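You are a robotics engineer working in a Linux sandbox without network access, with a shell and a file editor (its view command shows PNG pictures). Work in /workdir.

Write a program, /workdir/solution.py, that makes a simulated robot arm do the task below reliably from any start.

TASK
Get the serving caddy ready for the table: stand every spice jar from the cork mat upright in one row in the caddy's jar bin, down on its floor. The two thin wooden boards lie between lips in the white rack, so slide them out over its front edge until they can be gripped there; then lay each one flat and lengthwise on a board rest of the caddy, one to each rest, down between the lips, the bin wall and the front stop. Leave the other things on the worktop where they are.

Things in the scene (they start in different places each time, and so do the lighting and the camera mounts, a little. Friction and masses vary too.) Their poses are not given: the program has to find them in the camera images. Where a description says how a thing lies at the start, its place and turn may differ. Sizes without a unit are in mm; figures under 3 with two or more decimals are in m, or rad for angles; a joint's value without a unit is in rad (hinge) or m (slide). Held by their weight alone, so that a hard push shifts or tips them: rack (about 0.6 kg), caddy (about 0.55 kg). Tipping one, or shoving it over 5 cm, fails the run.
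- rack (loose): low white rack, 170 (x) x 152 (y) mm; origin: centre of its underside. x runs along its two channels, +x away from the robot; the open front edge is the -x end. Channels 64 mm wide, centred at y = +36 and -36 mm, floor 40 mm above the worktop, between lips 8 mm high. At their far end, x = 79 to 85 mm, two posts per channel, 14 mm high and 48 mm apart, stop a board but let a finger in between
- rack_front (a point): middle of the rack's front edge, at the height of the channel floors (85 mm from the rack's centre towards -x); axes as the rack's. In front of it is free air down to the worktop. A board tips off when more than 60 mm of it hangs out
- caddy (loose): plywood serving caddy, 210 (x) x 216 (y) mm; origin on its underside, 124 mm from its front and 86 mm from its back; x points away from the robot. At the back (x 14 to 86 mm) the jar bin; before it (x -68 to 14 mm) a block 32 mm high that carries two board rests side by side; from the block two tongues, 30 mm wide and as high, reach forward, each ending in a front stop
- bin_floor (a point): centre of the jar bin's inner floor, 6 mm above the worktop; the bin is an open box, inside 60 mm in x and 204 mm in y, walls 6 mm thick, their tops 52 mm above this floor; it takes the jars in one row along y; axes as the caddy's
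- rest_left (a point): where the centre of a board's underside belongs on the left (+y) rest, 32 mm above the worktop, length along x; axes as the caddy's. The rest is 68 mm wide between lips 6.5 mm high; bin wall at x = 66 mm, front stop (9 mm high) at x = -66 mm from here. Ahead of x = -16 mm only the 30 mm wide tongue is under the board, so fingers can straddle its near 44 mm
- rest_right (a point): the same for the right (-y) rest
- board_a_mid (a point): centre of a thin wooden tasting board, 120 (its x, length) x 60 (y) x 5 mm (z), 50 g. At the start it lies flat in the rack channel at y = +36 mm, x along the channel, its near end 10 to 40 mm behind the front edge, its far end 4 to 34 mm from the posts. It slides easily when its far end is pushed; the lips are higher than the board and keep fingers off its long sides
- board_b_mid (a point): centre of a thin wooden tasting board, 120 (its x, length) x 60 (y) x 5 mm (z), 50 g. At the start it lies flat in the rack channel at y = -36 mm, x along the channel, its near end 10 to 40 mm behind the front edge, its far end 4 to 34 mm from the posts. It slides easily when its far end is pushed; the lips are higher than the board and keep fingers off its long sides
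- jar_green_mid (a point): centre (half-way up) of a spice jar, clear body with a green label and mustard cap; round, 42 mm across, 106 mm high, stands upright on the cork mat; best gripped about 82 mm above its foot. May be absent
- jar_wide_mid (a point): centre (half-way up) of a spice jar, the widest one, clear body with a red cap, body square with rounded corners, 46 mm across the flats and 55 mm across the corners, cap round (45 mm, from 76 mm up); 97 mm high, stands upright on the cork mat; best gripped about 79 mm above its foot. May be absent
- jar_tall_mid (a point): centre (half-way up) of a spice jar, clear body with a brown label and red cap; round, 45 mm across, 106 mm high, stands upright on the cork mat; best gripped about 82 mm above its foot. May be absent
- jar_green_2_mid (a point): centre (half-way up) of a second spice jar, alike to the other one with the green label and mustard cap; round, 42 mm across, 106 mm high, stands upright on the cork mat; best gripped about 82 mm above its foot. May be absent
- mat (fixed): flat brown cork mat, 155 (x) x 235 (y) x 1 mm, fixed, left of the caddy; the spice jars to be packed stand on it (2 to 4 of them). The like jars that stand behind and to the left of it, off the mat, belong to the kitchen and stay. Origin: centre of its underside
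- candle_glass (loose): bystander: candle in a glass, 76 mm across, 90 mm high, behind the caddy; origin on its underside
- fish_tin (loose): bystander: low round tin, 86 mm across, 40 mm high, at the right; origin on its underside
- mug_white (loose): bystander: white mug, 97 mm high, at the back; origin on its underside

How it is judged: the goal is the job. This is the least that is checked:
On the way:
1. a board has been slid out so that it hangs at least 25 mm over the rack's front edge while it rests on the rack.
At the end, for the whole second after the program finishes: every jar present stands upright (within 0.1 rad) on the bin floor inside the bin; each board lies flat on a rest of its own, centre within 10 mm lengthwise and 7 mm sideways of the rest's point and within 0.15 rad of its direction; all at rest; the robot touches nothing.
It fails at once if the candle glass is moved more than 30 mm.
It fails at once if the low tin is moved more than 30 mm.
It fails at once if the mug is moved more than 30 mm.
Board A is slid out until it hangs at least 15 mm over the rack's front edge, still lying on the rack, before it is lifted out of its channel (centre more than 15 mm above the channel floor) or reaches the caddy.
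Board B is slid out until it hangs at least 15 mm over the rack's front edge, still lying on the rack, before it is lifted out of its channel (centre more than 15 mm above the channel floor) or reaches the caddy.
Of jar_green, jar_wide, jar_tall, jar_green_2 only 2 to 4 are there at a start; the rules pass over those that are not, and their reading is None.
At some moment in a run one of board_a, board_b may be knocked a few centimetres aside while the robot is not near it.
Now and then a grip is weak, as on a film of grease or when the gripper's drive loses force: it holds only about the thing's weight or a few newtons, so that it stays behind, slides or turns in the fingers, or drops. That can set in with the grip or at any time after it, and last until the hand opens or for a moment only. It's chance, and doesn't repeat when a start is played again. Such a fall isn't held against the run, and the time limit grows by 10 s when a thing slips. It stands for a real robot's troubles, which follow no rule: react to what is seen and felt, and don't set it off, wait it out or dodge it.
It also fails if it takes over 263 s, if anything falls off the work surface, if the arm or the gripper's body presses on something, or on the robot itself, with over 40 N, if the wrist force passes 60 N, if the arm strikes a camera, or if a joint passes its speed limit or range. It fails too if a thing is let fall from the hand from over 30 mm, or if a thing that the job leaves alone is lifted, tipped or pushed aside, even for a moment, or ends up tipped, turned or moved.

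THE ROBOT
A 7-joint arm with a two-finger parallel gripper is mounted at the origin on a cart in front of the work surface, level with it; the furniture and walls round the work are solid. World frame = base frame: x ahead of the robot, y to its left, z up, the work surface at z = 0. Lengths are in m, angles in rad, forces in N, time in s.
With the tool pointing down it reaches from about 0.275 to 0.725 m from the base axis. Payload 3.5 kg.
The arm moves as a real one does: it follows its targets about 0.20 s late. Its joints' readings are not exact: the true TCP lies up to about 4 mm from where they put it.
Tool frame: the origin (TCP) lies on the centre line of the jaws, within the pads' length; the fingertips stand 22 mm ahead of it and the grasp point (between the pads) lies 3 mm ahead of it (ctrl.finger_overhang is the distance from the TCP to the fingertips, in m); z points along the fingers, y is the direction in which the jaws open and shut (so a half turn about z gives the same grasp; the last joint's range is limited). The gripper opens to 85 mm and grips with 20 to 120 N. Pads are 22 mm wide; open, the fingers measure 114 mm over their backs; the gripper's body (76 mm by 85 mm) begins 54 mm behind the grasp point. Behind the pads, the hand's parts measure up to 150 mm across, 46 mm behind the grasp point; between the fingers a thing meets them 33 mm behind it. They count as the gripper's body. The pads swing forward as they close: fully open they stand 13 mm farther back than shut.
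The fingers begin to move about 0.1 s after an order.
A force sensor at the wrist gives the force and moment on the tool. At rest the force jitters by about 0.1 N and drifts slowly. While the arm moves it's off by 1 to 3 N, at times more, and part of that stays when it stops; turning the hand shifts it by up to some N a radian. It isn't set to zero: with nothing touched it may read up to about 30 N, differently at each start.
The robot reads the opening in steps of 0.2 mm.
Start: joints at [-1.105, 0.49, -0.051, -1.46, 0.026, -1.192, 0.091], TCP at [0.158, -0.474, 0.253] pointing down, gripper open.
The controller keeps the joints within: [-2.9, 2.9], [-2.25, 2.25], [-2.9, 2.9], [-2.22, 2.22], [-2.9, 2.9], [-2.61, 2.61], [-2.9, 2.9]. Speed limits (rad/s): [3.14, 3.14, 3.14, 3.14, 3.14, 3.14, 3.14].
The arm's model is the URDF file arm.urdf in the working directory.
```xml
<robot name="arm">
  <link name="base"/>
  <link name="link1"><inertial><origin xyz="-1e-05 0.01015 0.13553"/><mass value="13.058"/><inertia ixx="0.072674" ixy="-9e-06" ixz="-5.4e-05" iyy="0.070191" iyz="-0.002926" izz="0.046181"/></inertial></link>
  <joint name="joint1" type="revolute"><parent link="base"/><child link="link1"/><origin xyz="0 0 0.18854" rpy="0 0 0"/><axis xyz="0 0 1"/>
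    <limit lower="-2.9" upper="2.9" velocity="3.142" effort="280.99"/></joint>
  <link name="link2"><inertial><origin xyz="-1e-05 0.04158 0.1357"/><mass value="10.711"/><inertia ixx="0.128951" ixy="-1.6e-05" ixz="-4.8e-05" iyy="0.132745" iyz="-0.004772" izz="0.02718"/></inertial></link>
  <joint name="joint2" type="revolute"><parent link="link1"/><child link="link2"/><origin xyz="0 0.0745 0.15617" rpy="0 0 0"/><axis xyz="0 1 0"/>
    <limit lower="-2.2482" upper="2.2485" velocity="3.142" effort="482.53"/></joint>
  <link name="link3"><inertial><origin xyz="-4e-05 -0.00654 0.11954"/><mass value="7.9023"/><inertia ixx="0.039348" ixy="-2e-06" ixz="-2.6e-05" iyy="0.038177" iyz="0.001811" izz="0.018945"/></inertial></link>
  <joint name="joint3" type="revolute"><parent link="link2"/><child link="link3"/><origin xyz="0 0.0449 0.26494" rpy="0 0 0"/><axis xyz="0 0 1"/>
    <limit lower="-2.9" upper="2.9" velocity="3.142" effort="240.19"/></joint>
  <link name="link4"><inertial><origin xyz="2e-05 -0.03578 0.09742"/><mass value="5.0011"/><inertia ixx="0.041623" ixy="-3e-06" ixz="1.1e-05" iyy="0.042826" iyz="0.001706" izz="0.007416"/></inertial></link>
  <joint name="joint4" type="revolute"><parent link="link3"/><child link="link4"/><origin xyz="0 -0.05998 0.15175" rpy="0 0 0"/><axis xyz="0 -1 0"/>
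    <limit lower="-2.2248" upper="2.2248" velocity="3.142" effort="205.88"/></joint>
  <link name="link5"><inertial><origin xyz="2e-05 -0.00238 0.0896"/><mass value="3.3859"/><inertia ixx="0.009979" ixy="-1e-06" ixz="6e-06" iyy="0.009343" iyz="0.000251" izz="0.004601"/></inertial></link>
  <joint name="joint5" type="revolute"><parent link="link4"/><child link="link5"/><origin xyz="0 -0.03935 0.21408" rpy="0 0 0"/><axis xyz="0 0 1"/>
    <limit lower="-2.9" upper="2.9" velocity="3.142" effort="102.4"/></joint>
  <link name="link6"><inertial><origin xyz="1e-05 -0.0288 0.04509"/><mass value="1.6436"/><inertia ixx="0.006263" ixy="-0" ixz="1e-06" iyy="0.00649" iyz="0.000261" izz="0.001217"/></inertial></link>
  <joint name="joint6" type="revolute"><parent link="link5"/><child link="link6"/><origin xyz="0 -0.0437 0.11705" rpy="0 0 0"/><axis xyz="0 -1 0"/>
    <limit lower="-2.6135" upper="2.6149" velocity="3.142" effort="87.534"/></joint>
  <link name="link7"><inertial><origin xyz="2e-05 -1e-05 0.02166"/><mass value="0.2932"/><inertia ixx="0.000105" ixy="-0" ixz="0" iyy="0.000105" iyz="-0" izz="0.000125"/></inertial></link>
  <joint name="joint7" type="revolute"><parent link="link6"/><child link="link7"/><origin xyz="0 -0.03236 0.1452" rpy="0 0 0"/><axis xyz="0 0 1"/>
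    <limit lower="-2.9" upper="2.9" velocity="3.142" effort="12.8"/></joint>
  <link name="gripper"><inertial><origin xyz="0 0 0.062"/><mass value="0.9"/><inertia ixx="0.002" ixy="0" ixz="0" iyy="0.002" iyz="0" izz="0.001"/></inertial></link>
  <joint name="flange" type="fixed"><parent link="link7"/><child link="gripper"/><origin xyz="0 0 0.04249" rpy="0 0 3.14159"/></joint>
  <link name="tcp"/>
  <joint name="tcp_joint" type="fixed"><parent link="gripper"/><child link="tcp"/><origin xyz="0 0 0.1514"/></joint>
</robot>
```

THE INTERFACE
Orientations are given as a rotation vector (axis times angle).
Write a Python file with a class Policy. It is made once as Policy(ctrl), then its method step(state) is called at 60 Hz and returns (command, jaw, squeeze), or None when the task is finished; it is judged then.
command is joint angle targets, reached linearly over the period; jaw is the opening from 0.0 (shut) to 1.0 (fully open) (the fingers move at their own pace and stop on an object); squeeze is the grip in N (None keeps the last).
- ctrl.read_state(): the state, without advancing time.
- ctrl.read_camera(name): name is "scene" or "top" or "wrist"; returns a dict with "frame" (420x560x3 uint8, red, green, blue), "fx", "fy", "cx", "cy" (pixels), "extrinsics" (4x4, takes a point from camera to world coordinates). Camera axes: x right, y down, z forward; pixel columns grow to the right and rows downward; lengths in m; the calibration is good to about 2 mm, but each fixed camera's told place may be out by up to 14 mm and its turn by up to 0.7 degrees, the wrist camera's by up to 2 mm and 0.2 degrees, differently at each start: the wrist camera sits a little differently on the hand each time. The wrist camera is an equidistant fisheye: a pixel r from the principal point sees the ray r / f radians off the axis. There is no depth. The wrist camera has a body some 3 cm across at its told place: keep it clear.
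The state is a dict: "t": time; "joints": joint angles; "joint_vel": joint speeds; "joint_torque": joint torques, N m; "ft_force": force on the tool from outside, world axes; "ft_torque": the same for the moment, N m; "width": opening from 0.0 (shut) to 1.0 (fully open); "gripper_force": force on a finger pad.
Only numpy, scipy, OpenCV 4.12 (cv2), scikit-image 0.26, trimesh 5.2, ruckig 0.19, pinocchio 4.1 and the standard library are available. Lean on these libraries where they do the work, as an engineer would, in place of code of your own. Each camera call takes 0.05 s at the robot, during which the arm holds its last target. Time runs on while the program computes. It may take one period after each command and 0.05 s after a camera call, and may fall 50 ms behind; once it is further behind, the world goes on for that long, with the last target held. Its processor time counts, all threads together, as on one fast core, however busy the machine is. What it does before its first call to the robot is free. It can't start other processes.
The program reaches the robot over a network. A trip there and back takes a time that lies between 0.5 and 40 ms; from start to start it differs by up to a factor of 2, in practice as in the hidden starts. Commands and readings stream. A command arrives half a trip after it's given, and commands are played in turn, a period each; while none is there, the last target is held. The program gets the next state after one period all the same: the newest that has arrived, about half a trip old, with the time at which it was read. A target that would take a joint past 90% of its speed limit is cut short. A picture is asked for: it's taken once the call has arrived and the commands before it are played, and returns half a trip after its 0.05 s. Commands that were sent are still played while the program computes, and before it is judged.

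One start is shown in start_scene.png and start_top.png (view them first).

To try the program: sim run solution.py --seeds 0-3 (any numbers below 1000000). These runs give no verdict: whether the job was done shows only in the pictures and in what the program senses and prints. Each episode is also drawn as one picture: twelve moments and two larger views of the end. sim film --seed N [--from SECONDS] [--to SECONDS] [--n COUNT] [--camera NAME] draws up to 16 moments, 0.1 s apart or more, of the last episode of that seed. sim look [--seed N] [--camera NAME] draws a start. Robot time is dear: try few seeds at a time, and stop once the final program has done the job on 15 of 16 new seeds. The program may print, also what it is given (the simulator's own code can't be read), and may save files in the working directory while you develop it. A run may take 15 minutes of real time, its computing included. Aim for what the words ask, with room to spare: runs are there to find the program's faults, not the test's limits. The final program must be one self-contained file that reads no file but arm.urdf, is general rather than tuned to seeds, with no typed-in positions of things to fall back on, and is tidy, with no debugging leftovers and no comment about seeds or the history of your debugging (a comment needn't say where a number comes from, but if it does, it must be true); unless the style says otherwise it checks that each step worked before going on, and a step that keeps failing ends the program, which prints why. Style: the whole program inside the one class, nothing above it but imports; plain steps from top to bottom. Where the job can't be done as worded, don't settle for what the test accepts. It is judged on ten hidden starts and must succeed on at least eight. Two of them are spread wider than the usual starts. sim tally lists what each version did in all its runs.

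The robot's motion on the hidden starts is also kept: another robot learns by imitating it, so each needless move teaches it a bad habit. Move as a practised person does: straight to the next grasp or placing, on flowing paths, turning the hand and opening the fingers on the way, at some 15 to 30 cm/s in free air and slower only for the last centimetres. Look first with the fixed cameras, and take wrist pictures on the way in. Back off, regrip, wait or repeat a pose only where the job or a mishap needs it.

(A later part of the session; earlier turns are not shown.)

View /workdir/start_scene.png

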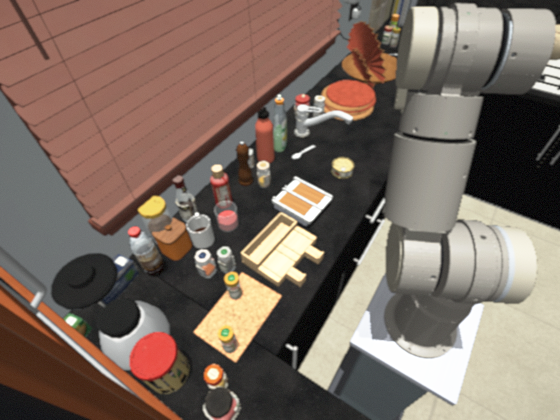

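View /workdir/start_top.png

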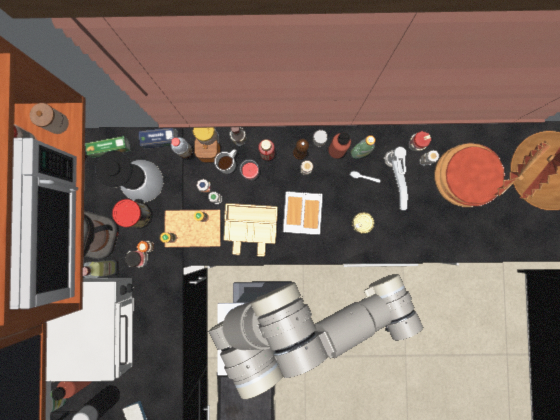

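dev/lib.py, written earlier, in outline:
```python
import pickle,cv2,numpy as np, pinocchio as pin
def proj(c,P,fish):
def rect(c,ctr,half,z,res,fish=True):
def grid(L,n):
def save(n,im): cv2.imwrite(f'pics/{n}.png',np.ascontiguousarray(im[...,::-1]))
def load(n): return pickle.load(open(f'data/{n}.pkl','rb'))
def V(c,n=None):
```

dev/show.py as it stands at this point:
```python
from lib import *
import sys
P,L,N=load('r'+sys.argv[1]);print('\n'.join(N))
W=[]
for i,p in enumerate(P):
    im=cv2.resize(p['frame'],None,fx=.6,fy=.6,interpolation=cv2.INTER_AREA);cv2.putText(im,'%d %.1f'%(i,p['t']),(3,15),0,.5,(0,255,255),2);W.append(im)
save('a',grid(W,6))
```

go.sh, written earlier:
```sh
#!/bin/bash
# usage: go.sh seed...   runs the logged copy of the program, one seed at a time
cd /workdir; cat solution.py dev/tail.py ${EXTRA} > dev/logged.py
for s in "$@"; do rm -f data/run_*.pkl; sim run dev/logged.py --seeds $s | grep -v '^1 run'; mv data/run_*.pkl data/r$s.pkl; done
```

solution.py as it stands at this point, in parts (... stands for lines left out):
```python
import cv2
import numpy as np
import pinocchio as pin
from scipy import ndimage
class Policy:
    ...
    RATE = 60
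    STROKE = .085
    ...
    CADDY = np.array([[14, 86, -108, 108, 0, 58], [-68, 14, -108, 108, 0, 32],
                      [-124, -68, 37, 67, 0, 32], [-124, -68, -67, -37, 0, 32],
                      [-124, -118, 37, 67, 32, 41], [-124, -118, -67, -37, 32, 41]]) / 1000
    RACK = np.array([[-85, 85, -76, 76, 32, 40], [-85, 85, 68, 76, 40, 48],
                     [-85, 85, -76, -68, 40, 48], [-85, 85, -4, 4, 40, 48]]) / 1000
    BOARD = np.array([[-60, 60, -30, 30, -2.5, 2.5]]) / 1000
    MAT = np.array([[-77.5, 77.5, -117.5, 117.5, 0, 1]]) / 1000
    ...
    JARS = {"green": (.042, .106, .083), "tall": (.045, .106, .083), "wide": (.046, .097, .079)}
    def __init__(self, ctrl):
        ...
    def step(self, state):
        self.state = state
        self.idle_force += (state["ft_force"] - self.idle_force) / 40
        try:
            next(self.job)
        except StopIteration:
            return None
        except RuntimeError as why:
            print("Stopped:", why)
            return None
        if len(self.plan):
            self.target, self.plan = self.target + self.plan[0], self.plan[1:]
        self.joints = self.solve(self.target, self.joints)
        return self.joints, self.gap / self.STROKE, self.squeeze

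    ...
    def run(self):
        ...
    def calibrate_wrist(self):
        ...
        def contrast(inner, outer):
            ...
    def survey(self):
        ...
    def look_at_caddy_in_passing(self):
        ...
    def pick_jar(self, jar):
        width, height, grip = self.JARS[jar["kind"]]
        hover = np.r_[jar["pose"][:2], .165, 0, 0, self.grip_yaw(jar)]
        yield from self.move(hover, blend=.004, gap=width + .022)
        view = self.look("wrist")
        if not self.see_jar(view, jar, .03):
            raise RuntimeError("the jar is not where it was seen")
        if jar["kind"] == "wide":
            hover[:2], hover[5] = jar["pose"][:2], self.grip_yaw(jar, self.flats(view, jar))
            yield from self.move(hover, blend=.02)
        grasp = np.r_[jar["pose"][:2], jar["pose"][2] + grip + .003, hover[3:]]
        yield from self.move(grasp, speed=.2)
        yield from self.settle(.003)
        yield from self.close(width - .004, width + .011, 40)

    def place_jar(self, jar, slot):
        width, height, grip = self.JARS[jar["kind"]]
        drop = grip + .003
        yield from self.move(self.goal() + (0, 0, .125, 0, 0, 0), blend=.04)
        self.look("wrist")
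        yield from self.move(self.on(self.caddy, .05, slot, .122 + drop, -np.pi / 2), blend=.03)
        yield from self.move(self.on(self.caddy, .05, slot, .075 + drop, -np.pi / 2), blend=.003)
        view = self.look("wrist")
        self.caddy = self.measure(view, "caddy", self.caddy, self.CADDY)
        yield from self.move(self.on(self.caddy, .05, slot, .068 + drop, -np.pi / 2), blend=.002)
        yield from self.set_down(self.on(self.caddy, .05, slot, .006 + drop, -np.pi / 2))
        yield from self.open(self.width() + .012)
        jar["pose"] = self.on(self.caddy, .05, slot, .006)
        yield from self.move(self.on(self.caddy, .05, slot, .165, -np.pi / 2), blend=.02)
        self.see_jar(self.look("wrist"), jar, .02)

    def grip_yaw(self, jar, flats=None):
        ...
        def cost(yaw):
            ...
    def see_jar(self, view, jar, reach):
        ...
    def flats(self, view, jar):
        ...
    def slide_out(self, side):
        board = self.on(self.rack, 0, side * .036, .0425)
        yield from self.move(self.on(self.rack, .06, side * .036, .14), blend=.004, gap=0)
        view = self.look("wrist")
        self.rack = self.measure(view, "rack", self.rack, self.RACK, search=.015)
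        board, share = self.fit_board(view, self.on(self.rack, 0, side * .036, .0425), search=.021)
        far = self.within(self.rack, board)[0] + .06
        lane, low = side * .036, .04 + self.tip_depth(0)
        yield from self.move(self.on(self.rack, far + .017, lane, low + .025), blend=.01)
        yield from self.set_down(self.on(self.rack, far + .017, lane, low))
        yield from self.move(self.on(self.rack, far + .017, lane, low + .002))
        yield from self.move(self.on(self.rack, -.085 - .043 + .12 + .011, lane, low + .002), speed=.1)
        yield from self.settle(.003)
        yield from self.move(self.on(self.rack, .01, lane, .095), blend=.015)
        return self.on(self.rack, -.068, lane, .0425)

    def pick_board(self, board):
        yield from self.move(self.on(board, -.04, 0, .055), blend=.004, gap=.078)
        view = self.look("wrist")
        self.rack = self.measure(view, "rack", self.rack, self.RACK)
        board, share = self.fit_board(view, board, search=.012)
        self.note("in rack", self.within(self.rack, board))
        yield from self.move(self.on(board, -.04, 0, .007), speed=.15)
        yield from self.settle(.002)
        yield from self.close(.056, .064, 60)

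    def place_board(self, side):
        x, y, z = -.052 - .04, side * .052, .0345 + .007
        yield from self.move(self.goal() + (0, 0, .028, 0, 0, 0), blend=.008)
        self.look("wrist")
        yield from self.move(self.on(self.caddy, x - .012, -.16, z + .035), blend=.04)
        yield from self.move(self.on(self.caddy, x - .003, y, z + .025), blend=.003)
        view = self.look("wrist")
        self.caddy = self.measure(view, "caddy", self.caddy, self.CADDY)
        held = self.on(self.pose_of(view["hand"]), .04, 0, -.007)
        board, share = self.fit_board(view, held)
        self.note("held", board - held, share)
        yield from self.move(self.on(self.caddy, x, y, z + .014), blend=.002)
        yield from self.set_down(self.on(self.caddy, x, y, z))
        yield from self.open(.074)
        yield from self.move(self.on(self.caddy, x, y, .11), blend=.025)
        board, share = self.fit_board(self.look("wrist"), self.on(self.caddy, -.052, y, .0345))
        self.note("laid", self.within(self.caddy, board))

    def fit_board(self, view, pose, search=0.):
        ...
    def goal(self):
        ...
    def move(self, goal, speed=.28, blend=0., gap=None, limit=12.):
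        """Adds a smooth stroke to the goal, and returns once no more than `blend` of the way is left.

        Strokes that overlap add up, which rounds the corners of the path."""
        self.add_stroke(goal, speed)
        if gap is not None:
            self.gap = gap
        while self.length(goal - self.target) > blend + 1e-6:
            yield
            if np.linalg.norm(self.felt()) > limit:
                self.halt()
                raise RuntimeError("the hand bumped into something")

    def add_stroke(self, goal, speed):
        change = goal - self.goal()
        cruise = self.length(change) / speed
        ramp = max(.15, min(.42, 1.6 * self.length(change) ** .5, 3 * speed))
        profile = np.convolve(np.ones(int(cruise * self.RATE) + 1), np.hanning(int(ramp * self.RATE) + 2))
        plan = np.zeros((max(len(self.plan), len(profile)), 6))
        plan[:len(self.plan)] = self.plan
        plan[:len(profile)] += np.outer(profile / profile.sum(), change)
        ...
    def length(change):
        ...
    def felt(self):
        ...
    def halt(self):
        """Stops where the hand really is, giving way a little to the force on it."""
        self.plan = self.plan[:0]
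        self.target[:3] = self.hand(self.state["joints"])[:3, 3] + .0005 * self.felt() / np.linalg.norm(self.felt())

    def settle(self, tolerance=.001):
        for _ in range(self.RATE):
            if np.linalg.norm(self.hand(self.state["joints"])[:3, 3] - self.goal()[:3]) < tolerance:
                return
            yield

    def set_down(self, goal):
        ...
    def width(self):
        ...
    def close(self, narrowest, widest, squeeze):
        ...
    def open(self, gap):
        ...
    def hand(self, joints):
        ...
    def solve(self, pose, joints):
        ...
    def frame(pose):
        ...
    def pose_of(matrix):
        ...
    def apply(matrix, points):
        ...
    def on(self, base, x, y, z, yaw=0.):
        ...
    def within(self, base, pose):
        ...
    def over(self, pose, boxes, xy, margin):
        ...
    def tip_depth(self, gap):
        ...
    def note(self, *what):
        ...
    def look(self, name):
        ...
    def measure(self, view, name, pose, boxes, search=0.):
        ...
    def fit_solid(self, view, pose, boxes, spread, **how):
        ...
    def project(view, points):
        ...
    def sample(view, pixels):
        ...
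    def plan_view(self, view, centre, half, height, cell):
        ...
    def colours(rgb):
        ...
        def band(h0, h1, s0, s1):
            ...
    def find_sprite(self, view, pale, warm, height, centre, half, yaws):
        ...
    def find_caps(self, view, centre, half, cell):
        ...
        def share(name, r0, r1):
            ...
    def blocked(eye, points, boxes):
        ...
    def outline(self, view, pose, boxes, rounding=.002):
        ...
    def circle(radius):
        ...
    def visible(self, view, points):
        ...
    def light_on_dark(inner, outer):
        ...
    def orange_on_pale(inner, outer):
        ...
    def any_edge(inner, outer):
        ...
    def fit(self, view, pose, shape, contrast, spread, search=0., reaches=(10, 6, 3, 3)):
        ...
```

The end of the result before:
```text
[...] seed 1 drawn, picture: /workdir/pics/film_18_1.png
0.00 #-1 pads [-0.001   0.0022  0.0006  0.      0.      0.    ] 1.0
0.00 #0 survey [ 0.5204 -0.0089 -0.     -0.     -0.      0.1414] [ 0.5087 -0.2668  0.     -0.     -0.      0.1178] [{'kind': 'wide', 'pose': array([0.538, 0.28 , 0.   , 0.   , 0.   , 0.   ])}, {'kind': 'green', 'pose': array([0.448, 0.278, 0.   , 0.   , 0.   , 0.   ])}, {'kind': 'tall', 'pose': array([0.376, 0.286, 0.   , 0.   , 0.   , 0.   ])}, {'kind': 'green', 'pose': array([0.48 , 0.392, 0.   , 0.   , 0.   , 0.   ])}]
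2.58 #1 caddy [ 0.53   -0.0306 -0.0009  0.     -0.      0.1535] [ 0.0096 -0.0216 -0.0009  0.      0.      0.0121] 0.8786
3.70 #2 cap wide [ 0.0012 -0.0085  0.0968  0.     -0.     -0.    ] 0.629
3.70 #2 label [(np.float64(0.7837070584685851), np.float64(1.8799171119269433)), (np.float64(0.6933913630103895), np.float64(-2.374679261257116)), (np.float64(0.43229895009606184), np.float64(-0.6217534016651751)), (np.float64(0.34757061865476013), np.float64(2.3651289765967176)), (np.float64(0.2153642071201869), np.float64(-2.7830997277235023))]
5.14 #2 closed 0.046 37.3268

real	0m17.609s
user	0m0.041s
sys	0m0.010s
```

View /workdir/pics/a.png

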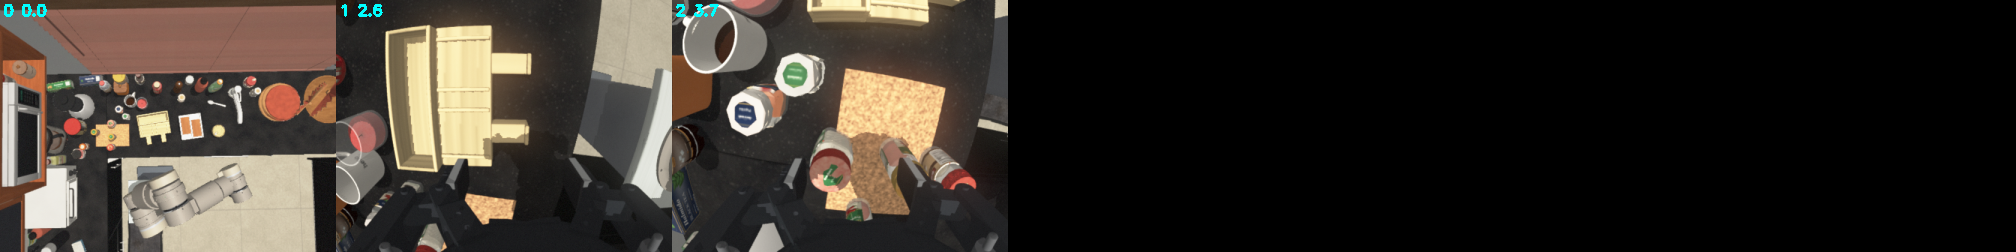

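```bash
cd /workdir; cat > dev/log.py <<'E'
from lib import *
import sys
P,L,N=load('r'+sys.argv[1]);L=np.array(L);a,b=map(float,sys.argv[2:4]);k=int(sys.argv[4]) if len(sys.argv)>4 else 3
np.set_printoptions(precision=1)
for l in L[(L[:,0]>=a)&(L[:,0]<=b)][::k]: print('%.2f'%l[0],l[1:4]*1000,l[7:10]*1000,l[10:13]-L[0,10:13],np.round((l[13:16]-L[0,13:16])*100),l[16:19])
E
python dev/log.py 1 4.4 7 2; python dev/log.py 1 2.5 2.9 1;python dev/log.py 1 3.6 4 1; python - <<'E'
import sys;sys.path.insert(0,'dev')
from lib import *
P,L,N=load('r1')
for p in P[1:]: print(p['hand'][:3,3],p.keys())
E
```

```text
4.41 [548.9 249.9 105.6] [549.2 251.2 142.8] [-0.6  0.5  2.2] [ 0. -2.  7.] [68.1  0.  68. ]
4.44 [548.9 249.9  99.7] [548.9 250.9 136.9] [-0.4 -0.5  1.1] [-1. -2.  7.] [68.1  0.  68. ]
4.47 [548.9 249.9  94.5] [548.8 250.7 130.8] [0.  0.2 0.6] [-1. -2.  6.] [68.1  0.  68. ]
4.51 [548.9 249.9  90.2] [548.7 250.5 124.7] [-0.   0.9  0.8] [-0. -2.  7.] [68.1  0.  68. ]
4.54 [548.9 249.9  86.9] [548.6 250.4 118.7] [1.3 0.1 1.3] [-0. -2.  7.] [68.1  0.  68. ]
4.58 [548.9 249.9  84.5] [548.5 250.3 112.8] [ 1.2 -0.2  1.1] [-0. -3.  8.] [68.1  0.  68. ]
4.61 [548.9 249.9  83.1] [548.3 250.2 107.1] [ 1.2 -0.3  0.6] [ 0. -3.  6.] [68.1  0.  68. ]
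4.64 [548.9 249.9  82.4] [548.1 250.  101.8] [ 1.5 -0.3 -0.3] [-1. -2.  7.] [68.1  0.  68. ]
4.67 [548.9 249.9  82.1] [547.9 249.8  97.1] [ 0.5 -1.3 -1.3] [-2. -2.  7.] [68.1  0.  68. ]
4.71 [548.9 249.9  82. ] [547.8 249.7  93.2] [ 0.8 -1.6 -1.3] [ 0. -3.  7.] [68.1  0.  68. ]
4.74 [548.9 249.9  82. ] [547.8 249.6  90.2] [ 0.7  0.2 -0.8] [ 0. -1.  7.] [68.1  0.  68. ]
4.78 [548.9 249.9  82. ] [547.9 249.5  87.9] [ 0.1 -0.3 -0.4] [-1. -2.  6.] [68.1  0.  68. ]
4.81 [548.9 249.9  82. ] [548.2 249.4  86.4] [-0.   0.2 -0.1] [-1. -2.  7.] [68.1  0.  68. ]
4.84 [548.9 249.9  82. ] [548.6 249.4  85.5] [ 0.3  0.3 -0.2] [-1. -2.  7.] [68.1  0.  68. ]
4.88 [548.9 249.9  82. ] [548.9 249.4  84.8] [0.4 0.  0.2] [-1. -2.  8.] [68.1  0.   0. ]
4.91 [548.9 249.9  82. ] [549.2 249.4  84.4] [-0.1 -0.1 -0. ] [-0. -3.  8.] [68.1  0.   0. ]
4.94 [548.9 249.9  82. ] [549.4 249.5  84.2] [ 0.1 -0.1  0.2] [-1. -3.  6.] [68.1  0.   0. ]
4.97 [548.9 249.9  82. ] [549.5 249.5  83.9] [-0.1 -0.4  0.3] [-1. -3.  7.] [68.1  0.   0. ]
5.01 [548.9 249.9  82. ] [549.5 249.6  83.7] [-0.2 -0.2 -0.1] [-1. -3.  6.] [64.6  0.   0. ]
5.04 [548.9 249.9  82. ] [549.4 249.7  83.5] [-0.2  0.   0.1] [-1. -2.  7.] [59.8  0.   0. ]
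5.08 [548.9 249.9  82. ] [549.4 249.8  83.2] [-0.2  0.2  0.1] [-0.  1.  8.] [55.   0.1  0. ]
5.11 [548.9 249.9  82. ] [549.2 249.9  83. ] [0.4 0.1 0. ] [-1. -5.  6.] [50.1  0.   0. ]
5.14 [548.9 249.9  82. ] [549.3 250.   83.4] [-6.4 -1.1 15.5] [ -0. 127.  12.] [46.  37.3  0. ]
5.17 [548.9 249.9  82. ] [549.9 250.2  83.8] [-0.4 -0.2  1.1] [-4.  1.  6.] [45.8 39.3  0. ]
5.21 [550.  250.   84.1] [550.  250.   83.6] [ 0.7 -0.3 15.2] [11. 16.  6.] [45.8 41.9  0. ]
2.50 [447.2  14.8 203.9] [417.  -36.7 210.2] [1.1 1.1 0.2] [1. 0. 3.] [70.1  0.  70. ]
2.52 [449.5  18.8 203.5] [419.3 -32.8 209.8] [-0.4  0.8  2.3] [0. 0. 3.] [70.1  0.  70. ]
2.53 [451.8  22.6 203.1] [421.7 -28.8 209.5] [-0.8  1.6  0.5] [ 0. -0.  4.] [70.1  0.  70. ]
2.55 [454.   26.4 202.7] [424.1 -24.8 209.1] [-0.2  0.7 -1.3] [ 0. -0.  3.] [70.1  0.  70. ]
2.57 [456.2  30.  202.4] [426.4 -20.8 208.7] [ 0.2  0.7 -1.4] [0. 0. 3.] [70.1  0.  70. ]
2.58 [458.3  33.5 202.1] [428.8 -16.9 208.3] [ 0.6  1.7 -0.3] [-0. -0.  3.] [70.1  0.  68. ]
2.65 [460.2  36.7 201.7] [438.2  -1.  206.7] [1.  1.  1.4] [ 3. -4.  3.] [70.1  0.  68. ]
2.67 [462.   39.7 201.5] [440.4   2.8 206.3] [0.8 1.4 2.3] [ 7. -6.  2.] [70.1  0.  68. ]
2.68 [463.7  42.6 201.2] [442.5   6.4 205.8] [0.8 0.  1.1] [10. -8.  4.] [70.1  0.  68. ]
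2.70 [465.2  45.1 200.9] [444.4   9.7 205.4] [ 0.9 -0.2  1.1] [10. -5.  3.] [70.1  0.  68. ]
2.72 [466.5  47.5 200.7] [446.   12.7 205.1] [ 0.8 -0.5  0.7] [ 6. -5.  2.] [70.1  0.  68. ]
2.73 [467.8  49.7 200.4] [447.6  15.5 204.8] [-0.2 -0.3  1. ] [ 3. -2.  3.] [70.1  0.  68. ]
2.75 [468.9  51.8 200.2] [449.2  18.2 204.5] [-0.2 -0.4  1.6] [-0. -0.  3.] [68.8  0.  68. ]
2.77 [469.9  53.9 199.9] [450.7  20.9 204.2] [-0.9  0.1  0.9] [-2. -1.  4.] [68.3  0.  68. ]
2.78 [470.9  55.9 199.6] [452.2  23.6 203.9] [-0.1  0.3  2.3] [-1. -1.  5.] [68.1  0.  68. ]
2.80 [471.9  58.  199.3] [453.7  26.3 203.6] [-0.4 -0.4  1.7] [ 1. -2.  4.] [68.1  0.  68. ]
2.82 [472.8  60.1 199. ] [455.2  29.1 203.3] [-0.8 -0.4  1.5] [ 1. -1.  3.] [68.1  0.  68. ]
2.83 [473.7  62.5 198.6] [456.7  31.8 203. ] [0.4 0.1 0.6] [ 3. -1.  3.] [68.1  0.  68. ]
2.85 [474.7  65.  198.2] [458.2  34.4 202.8] [ 0.7  0.2 -0. ] [ 3. -1.  3.] [68.1  0.  68. ]
2.87 [475.8  67.7 197.8] [459.6  37.  202.5] [ 0.5  1.4 -0.4] [ 2. -1.  4.] [68.1  0.  68. ]
2.88 [476.9  70.7 197.3] [461.   39.4 202.2] [-0.5  1.   0.4] [ 3. -1.  3.] [68.1  0.  68. ]
2.90 [478.1  73.9 196.7] [462.4  41.8 202. ] [-0.6  0.6  0.2] [ 1. -3.  4.] [68.1  0.  68. ]
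3.60 [542.7 245.3 167.2] [523.8 195.4 176.1] [-0.1 -0.3 -2.2] [ 1. -0.  4.] [68.1  0.  68. ]
3.62 [543.7 247.9 166.8] [525.4 199.6 175.3] [ 0.6 -0.4 -1.8] [ 1. -2.  3.] [68.1  0.  68. ]
3.63 [544.5 250.2 166.4] [526.9 203.7 174.5] [ 0.7  0.1 -2.2] [ 1. -2.  4.] [68.1  0.  68. ]
3.65 [545.3 252.2 166.1] [528.4 207.9 173.8] [ 0.4  0.4 -2.4] [ 3. -4.  3.] [68.1  0.  68. ]
3.67 [545.9 253.8 165.8] [529.9 211.9 173. ] [-0.9  0.7 -1.5] [ 2. -3.  4.] [68.1  0.  68. ]
3.68 [546.4 255.1 165.6] [531.3 215.9 172.2] [-0.7  0.3 -2.2] [ 4. -3.  4.] [68.1  0.  68. ]
3.70 [546.8 256.2 165.4] [532.7 219.8 171.5] [-0.1 -0.1 -1.6] [ 5. -4.  3.] [68.1  0.  68. ]
3.77 [547.1 257.  165.2] [537.9 235.2 168.3] [ 1.   2.  -0.3] [ 9. -5.  3.] [68.1  0.  68. ]
3.79 [547.3 257.5 165.1] [538.8 238.  167.7] [ 1.7  1.5 -0.1] [ 9. -4.  4.] [68.1  0.  68. ]
3.81 [547.5 257.8 165.1] [539.5 240.4 167.1] [ 0.8  0.9 -0.3] [10. -4.  4.] [68.1  0.  68. ]
3.83 [547.6 257.9 165. ] [540.2 242.6 166.6] [ 0.5  1.  -0.9] [ 9. -4.  3.] [68.1  0.  68. ]
3.84 [547.7 257.7 165. ] [540.8 244.5 166.1] [-0.1  1.7 -0.9] [ 8. -2.  3.] [68.1  0.  68. ]
3.86 [547.8 257.3 165. ] [541.4 246.2 165.8] [-0.3  1.  -1. ] [ 5. -1.  4.] [68.1  0.  68. ]
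3.88 [547.9 256.7 165. ] [541.9 247.7 165.5] [-0.4  0.9 -1.2] [ 5. -2.  4.] [68.1  0.  68. ]
3.89 [548. 256. 165.] [542.3 249.  165.2] [-0.4  0.2 -0.2] [ 4. -3.  4.] [68.1  0.  68. ]
3.91 [548.1 255.1 165. ] [542.7 250.2 165. ] [-1.1  0.5 -0.6] [ 2. -2.  4.] [68.1  0.  68. ]
3.92 [548.2 254.1 165. ] [543.1 251.4 164.8] [-1.   0.4 -1.5] [ 3. -2.  4.] [68.1  0.  68. ]
3.94 [548.4 253.2 165. ] [543.4 252.4 164.6] [-0.8  0.1 -2.1] [ 3. -2.  4.] [68.1  0.  68. ]
3.96 [548.5 252.3 164.9] [543.8 253.3 164.5] [-0.8  0.9 -1.7] [ 7. -1.  3.] [68.1  0.  68. ]
3.98 [548.6 251.6 164.8] [544.1 254.  164.5] [-1.1  1.3 -1.6] [ 9. -1.  4.] [68.1  0.  68. ]
3.99 [548.7 251.  164.6] [544.5 254.5 164.5] [-1.2  1.2 -0.4] [ 7. -1.  4.] [68.1  0.  68. ]
[ 0.4288 -0.0168  0.2083] dict_keys(['frame', 'fx', 'fy', 'cx', 'cy', 'extrinsics', 'name', 'hand', 'gap', 't'])
[0.5327 0.2198 0.1715] dict_keys(['frame', 'fx', 'fy', 'cx', 'cy', 'extrinsics', 'name', 'hand', 'gap', 't'])
```

```bash
cd /workdir; python - <<'E'
s=open('solution.py').read()
def R(a,b):
    global s
    assert a in s,a
    s=s.replace(a,b)
R('''self.idle_force += (state["ft_force"] - self.idle_force) / 40''','''self.idle_force += np.clip(self.felt(), -2, 2) / 30''')
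R('''        self.add_stroke(goal, speed)
        if gap is not None:
            self.gap = gap
        while self.length(goal - self.target) > blend + 1e-6:
            yield
            if np.linalg.norm(self.felt()) > limit:
                self.halt()
                raise RuntimeError("the hand bumped into something")
''','''        self.add_stroke(goal, speed)
        if gap is not None:
            self.gap = gap
        while self.length(goal - self.target) > blend + 1e-6:
            yield from self.tick(limit)

    def tick(self, limit=12.):
        """One control period; stops the hand if something resists its motion."""
        yield
        ahead = self.target[:3] - self.here()
        if -self.felt() @ ahead > limit * max(np.linalg.norm(ahead), .003):
            self.halt()
            raise RuntimeError("the hand bumped into something")

    def here(self):
        return self.hand(self.state["joints"])[:3, 3]
''')
R('''            if np.linalg.norm(self.hand(self.state["joints"])[:3, 3] - self.goal()[:3]) < tolerance:
                return
            yield
''','''            if np.linalg.norm(self.here() - self.goal()[:3]) < tolerance:
                return
            yield from self.tick()
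''')
R('self.hand(self.state["joints"])[:3, 3] + .0005','self.here() + .0005')
R('''        yield from self.move(hover, blend=.004, gap=width + .022)
''','''        yield from self.move(hover, blend=.02, gap=width + .024)
        hover[2] = .14
        yield from self.move(hover, speed=.1, blend=.015)
        yield from self.settle(.03)
''')
R('''        yield from self.move(self.on(self.caddy, .05, slot, .075 + drop, -np.pi / 2), blend=.003)
''','''        yield from self.move(self.on(self.caddy, .05, slot, .072 + drop, -np.pi / 2), blend=.01)
        yield from self.settle(.025)
''')
R('''        yield from self.move(self.on(self.rack, .06, side * .036, .14), blend=.004, gap=0)
''','''        yield from self.move(self.on(self.rack, .05, side * .036, .15), blend=.03, gap=0)
        yield from self.move(self.on(self.rack, .06, side * .036, .11), blend=.01)
        yield from self.settle(.03)
''')
R('''blend=.004, gap=.078)
''','''blend=.004, gap=.078)
        yield from self.settle(.02)
''')
R('''z + .025), blend=.003)
''','''z + .025), blend=.003)
        yield from self.settle(.015)
''')
R('''        self.see_jar(self.look("wrist"), jar, .02)''','''        yield from self.settle(.04)
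        self.see_jar(self.look("wrist"), jar, .02)''')
R('''y, .11), blend=.025)
''','''y, .11), blend=.025)
        yield from self.settle(.035)
''')
open('solution.py','w').write(s)
E
time dev/go.sh 1; python dev/show.py 1
```

View /workdir/pics/a.png

```text
seed 1: ran (28.37 s, 0.23 s of it while the program computed)
  peaks (forces smoothed over 0.04 s; joint_speed as a share of its limit): {'wrist_N': 10.92, 'joint_speed': 0.26}
  printed:
    Stopped: the jar is not where it was seen
seed 1 drawn, picture: /workdir/pics/film_19_1.png
0.00 #-1 pads [-0.001   0.0022  0.0006  0.      0.      0.    ] 1.0
0.00 #0 survey [ 0.5204 -0.0089 -0.     -0.     -0.      0.1414] [ 0.5087 -0.2668  0.     -0.     -0.      0.1178] [{'kind': 'wide', 'pose': array([0.538, 0.28 , 0.   , 0.   , 0.   , 0.   ])}, {'kind': 'green', 'pose': array([0.448, 0.278, 0.   , 0.   , 0.   , 0.   ])}, {'kind': 'tall', 'pose': array([0.376, 0.286, 0.   , 0.   , 0.   , 0.   ])}, {'kind': 'green', 'pose': array([0.48 , 0.392, 0.   , 0.   , 0.   , 0.   ])}]
2.65 #1 caddy [ 0.53   -0.0306 -0.0009  0.     -0.      0.1534] [ 0.0096 -0.0216 -0.0009  0.      0.      0.012 ] 0.8786
3.92 #2 cap wide [ 0.0021 -0.0058  0.0951 -0.      0.     -0.    ] 0.5278
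3.92 #2 label [(np.float64(0.7599383350048518), np.float64(1.9673962437984918)), (np.float64(0.6602057026279236), np.float64(-2.3887993841211217)), (np.float64(0.463745335138927), np.float64(-0.5662945114349801)), (np.float64(0.2537403663925848), np.float64(2.071535831883235)), (np.float64(0.20153694769009353), np.float64(-3.138412094280058))]
5.21 #2 closed 0.0473 29.2189
7.64 #4 caddy [ 0.53   -0.031  -0.0002  0.     -0.      0.1519] [-0.     -0.0004  0.0007 -0.      0.     -0.0016] 0.9701
9.24 #4 touch 0.0019
9.94 #5 cap wide [ 0.0026 -0.0005  0.0944 -0.      0.     -0.1519] 0.5694
11.76 #6 cap green [-0.0012 -0.0008  0.1062 -0.      0.     -0.    ] 0.6528
12.89 #6 closed 0.0401 40.6871
15.24 #8 caddy [ 0.5301 -0.031  -0.0002  0.      0.      0.1528] [ 0.0001 -0.      0.      0.      0.      0.001 ] 0.9278
16.93 #8 touch 0.0013
17.61 #9 cap green [ 0.0002  0.0012  0.1033 -0.     -0.     -0.1528] 0.8571
19.39 #10 cap tall [-0.0016 -0.0017  0.1026 -0.     -0.     -0.    ] 0.9861
20.53 #10 closed 0.0434 40.693
22.87 #12 caddy [ 0.5303 -0.0313 -0.0004  0.      0.      0.1536] [ 0.0002 -0.0003 -0.0002  0.      0.      0.0008] 0.8962
24.52 #12 touch 0.0015
25.20 #13 cap tall [ 0.0005 -0.0006  0.1039 -0.     -0.     -0.1536] 0.9623
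27.02 #14 nocap {'kind': 'green', 'pose': array([0.4896, 0.3704, 0.    , 0.    , 0.    , 0.    ])}

real	0m55.299s
user	0m0.047s
sys	0m0.014s
```

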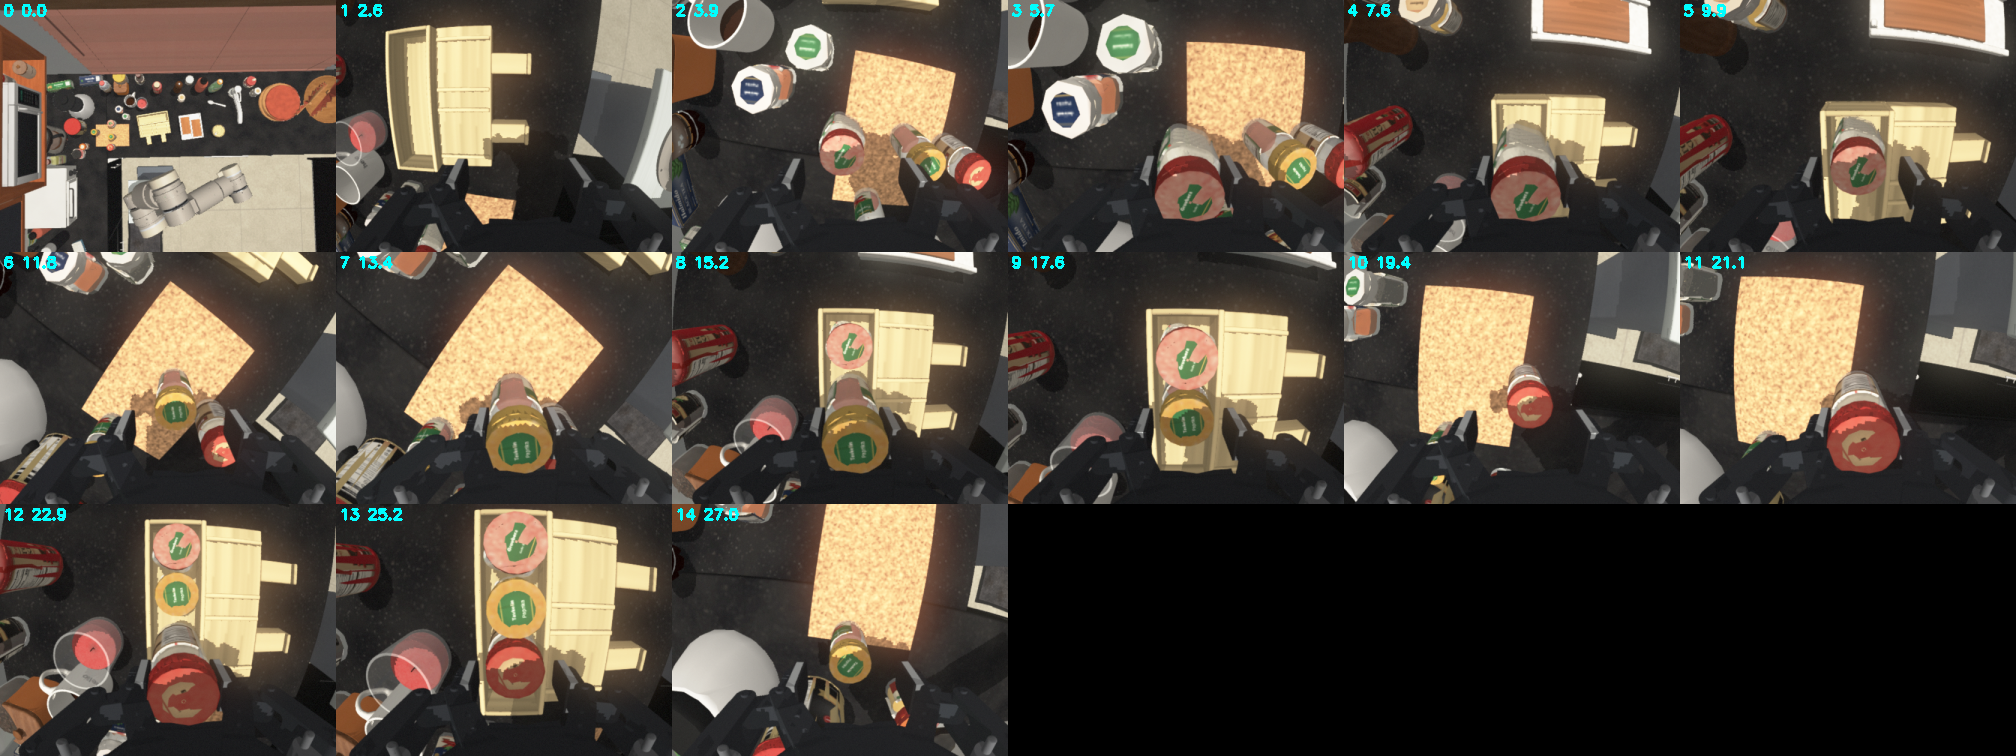

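```bash
cd /workdir; cat > dev/t3.py <<'E'
from lib import *
import sys;sys.path.insert(0,'.')
from solution import Policy
p=Policy.__new__(Policy);p.ctrl=type('c',(),{'finger_overhang':.022})
P=load('r1')[0];out=[]
items=[(P[2],(.549,.2527),.097,'wide'),(P[6],(.4564,.2556),.106,'green'),(P[10],(.384,.263),.106,'tall'),(P[14],(.4896,.3704),.106,'green'),(P[5],None,.103,'wide'),(P[9],None,.112,'green'),(P[13],None,.112,'tall'),(P[4],None,None,'wide'),(P[8],None,None,'green'),(P[12],None,None,'tall')]
for c,xy,z,k in items:
    v=V(c)
    if xy is None: xy=v['hand'][:2,3]
    if z is None: z=v['hand'][2,3]+(.015 if k=='wide' else .02)
    im=rect(v,xy,.035,z,.0002)
    rgb,g=p.plan_view(v,xy,(.03,.03),z,.001);r=np.linalg.norm(g-xy,axis=-1);h=cv2.cvtColor(rgb/255,cv2.COLOR_RGB2HSV)
    print(k,np.percentile(h[(r>.014)&(r<.018)],[10,50,90],axis=0).T.round(2).tolist(),p.find_caps(v,xy,(.05,.05),.0015))
    for R in (.02,.0225): cv2.circle(im,(175,175),int(R/.0002),(0,255,255))
    out.append(im)
save('a',grid(out,5))
E
python dev/t3.py
```

View /workdir/pics/a.png

```text
wide [[11.78, 18.19, 111.67], [0.33, 0.39, 0.47], [0.35, 0.65, 0.98]] [(np.float32(0.8839286), 'wide', array([0.549 , 0.2557]))]
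green [[32.75, 34.44, 43.63], [0.53, 0.58, 0.61], [0.61, 0.62, 0.98]] [(np.float32(0.4673913), 'green', array([0.4594, 0.2511]))]
tall [[8.09, 9.18, 11.05], [0.56, 0.59, 0.61], [0.58, 0.6, 0.96]] [(np.float32(0.9367656), 'tall', array([0.384 , 0.2615]))]
green [[33.13, 34.53, 42.55], [0.54, 0.59, 0.61], [0.62, 0.64, 0.98]] [(np.float32(0.43478262), 'green', array([0.4911, 0.3644]))]
wide [[12.58, 16.67, 118.3], [0.37, 0.41, 0.46], [0.3, 0.55, 0.93]] [(np.float32(0.9970238), 'wide', array([ 0.5902, -0.0901]))]
green [[33.08, 34.78, 37.85], [0.54, 0.59, 0.61], [0.52, 0.54, 0.92]] [(np.float32(0.5714286), 'wide', array([ 0.5914, -0.0902])), (np.float32(0.48913044), 'green', array([ 0.5839, -0.0497]))]
tall [[7.93, 9.08, 11.25], [0.58, 0.61, 0.63], [0.48, 0.49, 0.87]] [(np.float32(0.88419914), 'tall', array([0.5768, 0.0016])), (np.float32(0.30797103), 'green', array([ 0.5843, -0.0464]))]
wide [[11.23, 15.67, 127.87], [0.37, 0.43, 0.48], [0.29, 0.55, 0.56]] [(np.float32(0.34198886), 'wide', array([ 0.5718, -0.0429]))]
green [[32.86, 34.34, 35.89], [0.53, 0.6, 0.62], [0.52, 0.53, 0.54]] [(np.float32(0.52380955), 'wide', array([ 0.59  , -0.0894])), (np.float32(0.3560032), 'green', array([ 0.5705, -0.0009]))]
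tall [[7.24, 8.46, 10.47], [0.55, 0.61, 0.63], [0.48, 0.49, 0.5]] [(np.float32(0.5137987), 'tall', array([0.5488, 0.0403])), (np.float32(0.32246378), 'green', array([ 0.5848, -0.0437]))]
Traceback (most recent call last):
  File "/workdir/dev/t3.py", line 16, in <module>
    save('a',grid(out,5))
             ~~~~^^^^^^^
  File "/workdir/dev/lib.py", line 16, in grid
    return np.vstack([np.hstack(L[i:i+n]) for i in range(0,len(L),n)])
                      ~~~~~~~~~^^^^^^^^^^
ValueError: all the input array dimensions except for the concatenation axis must match exactly, but along dimension 0, the array at index 0 has size 351 and the array at index 1 has size 350
```

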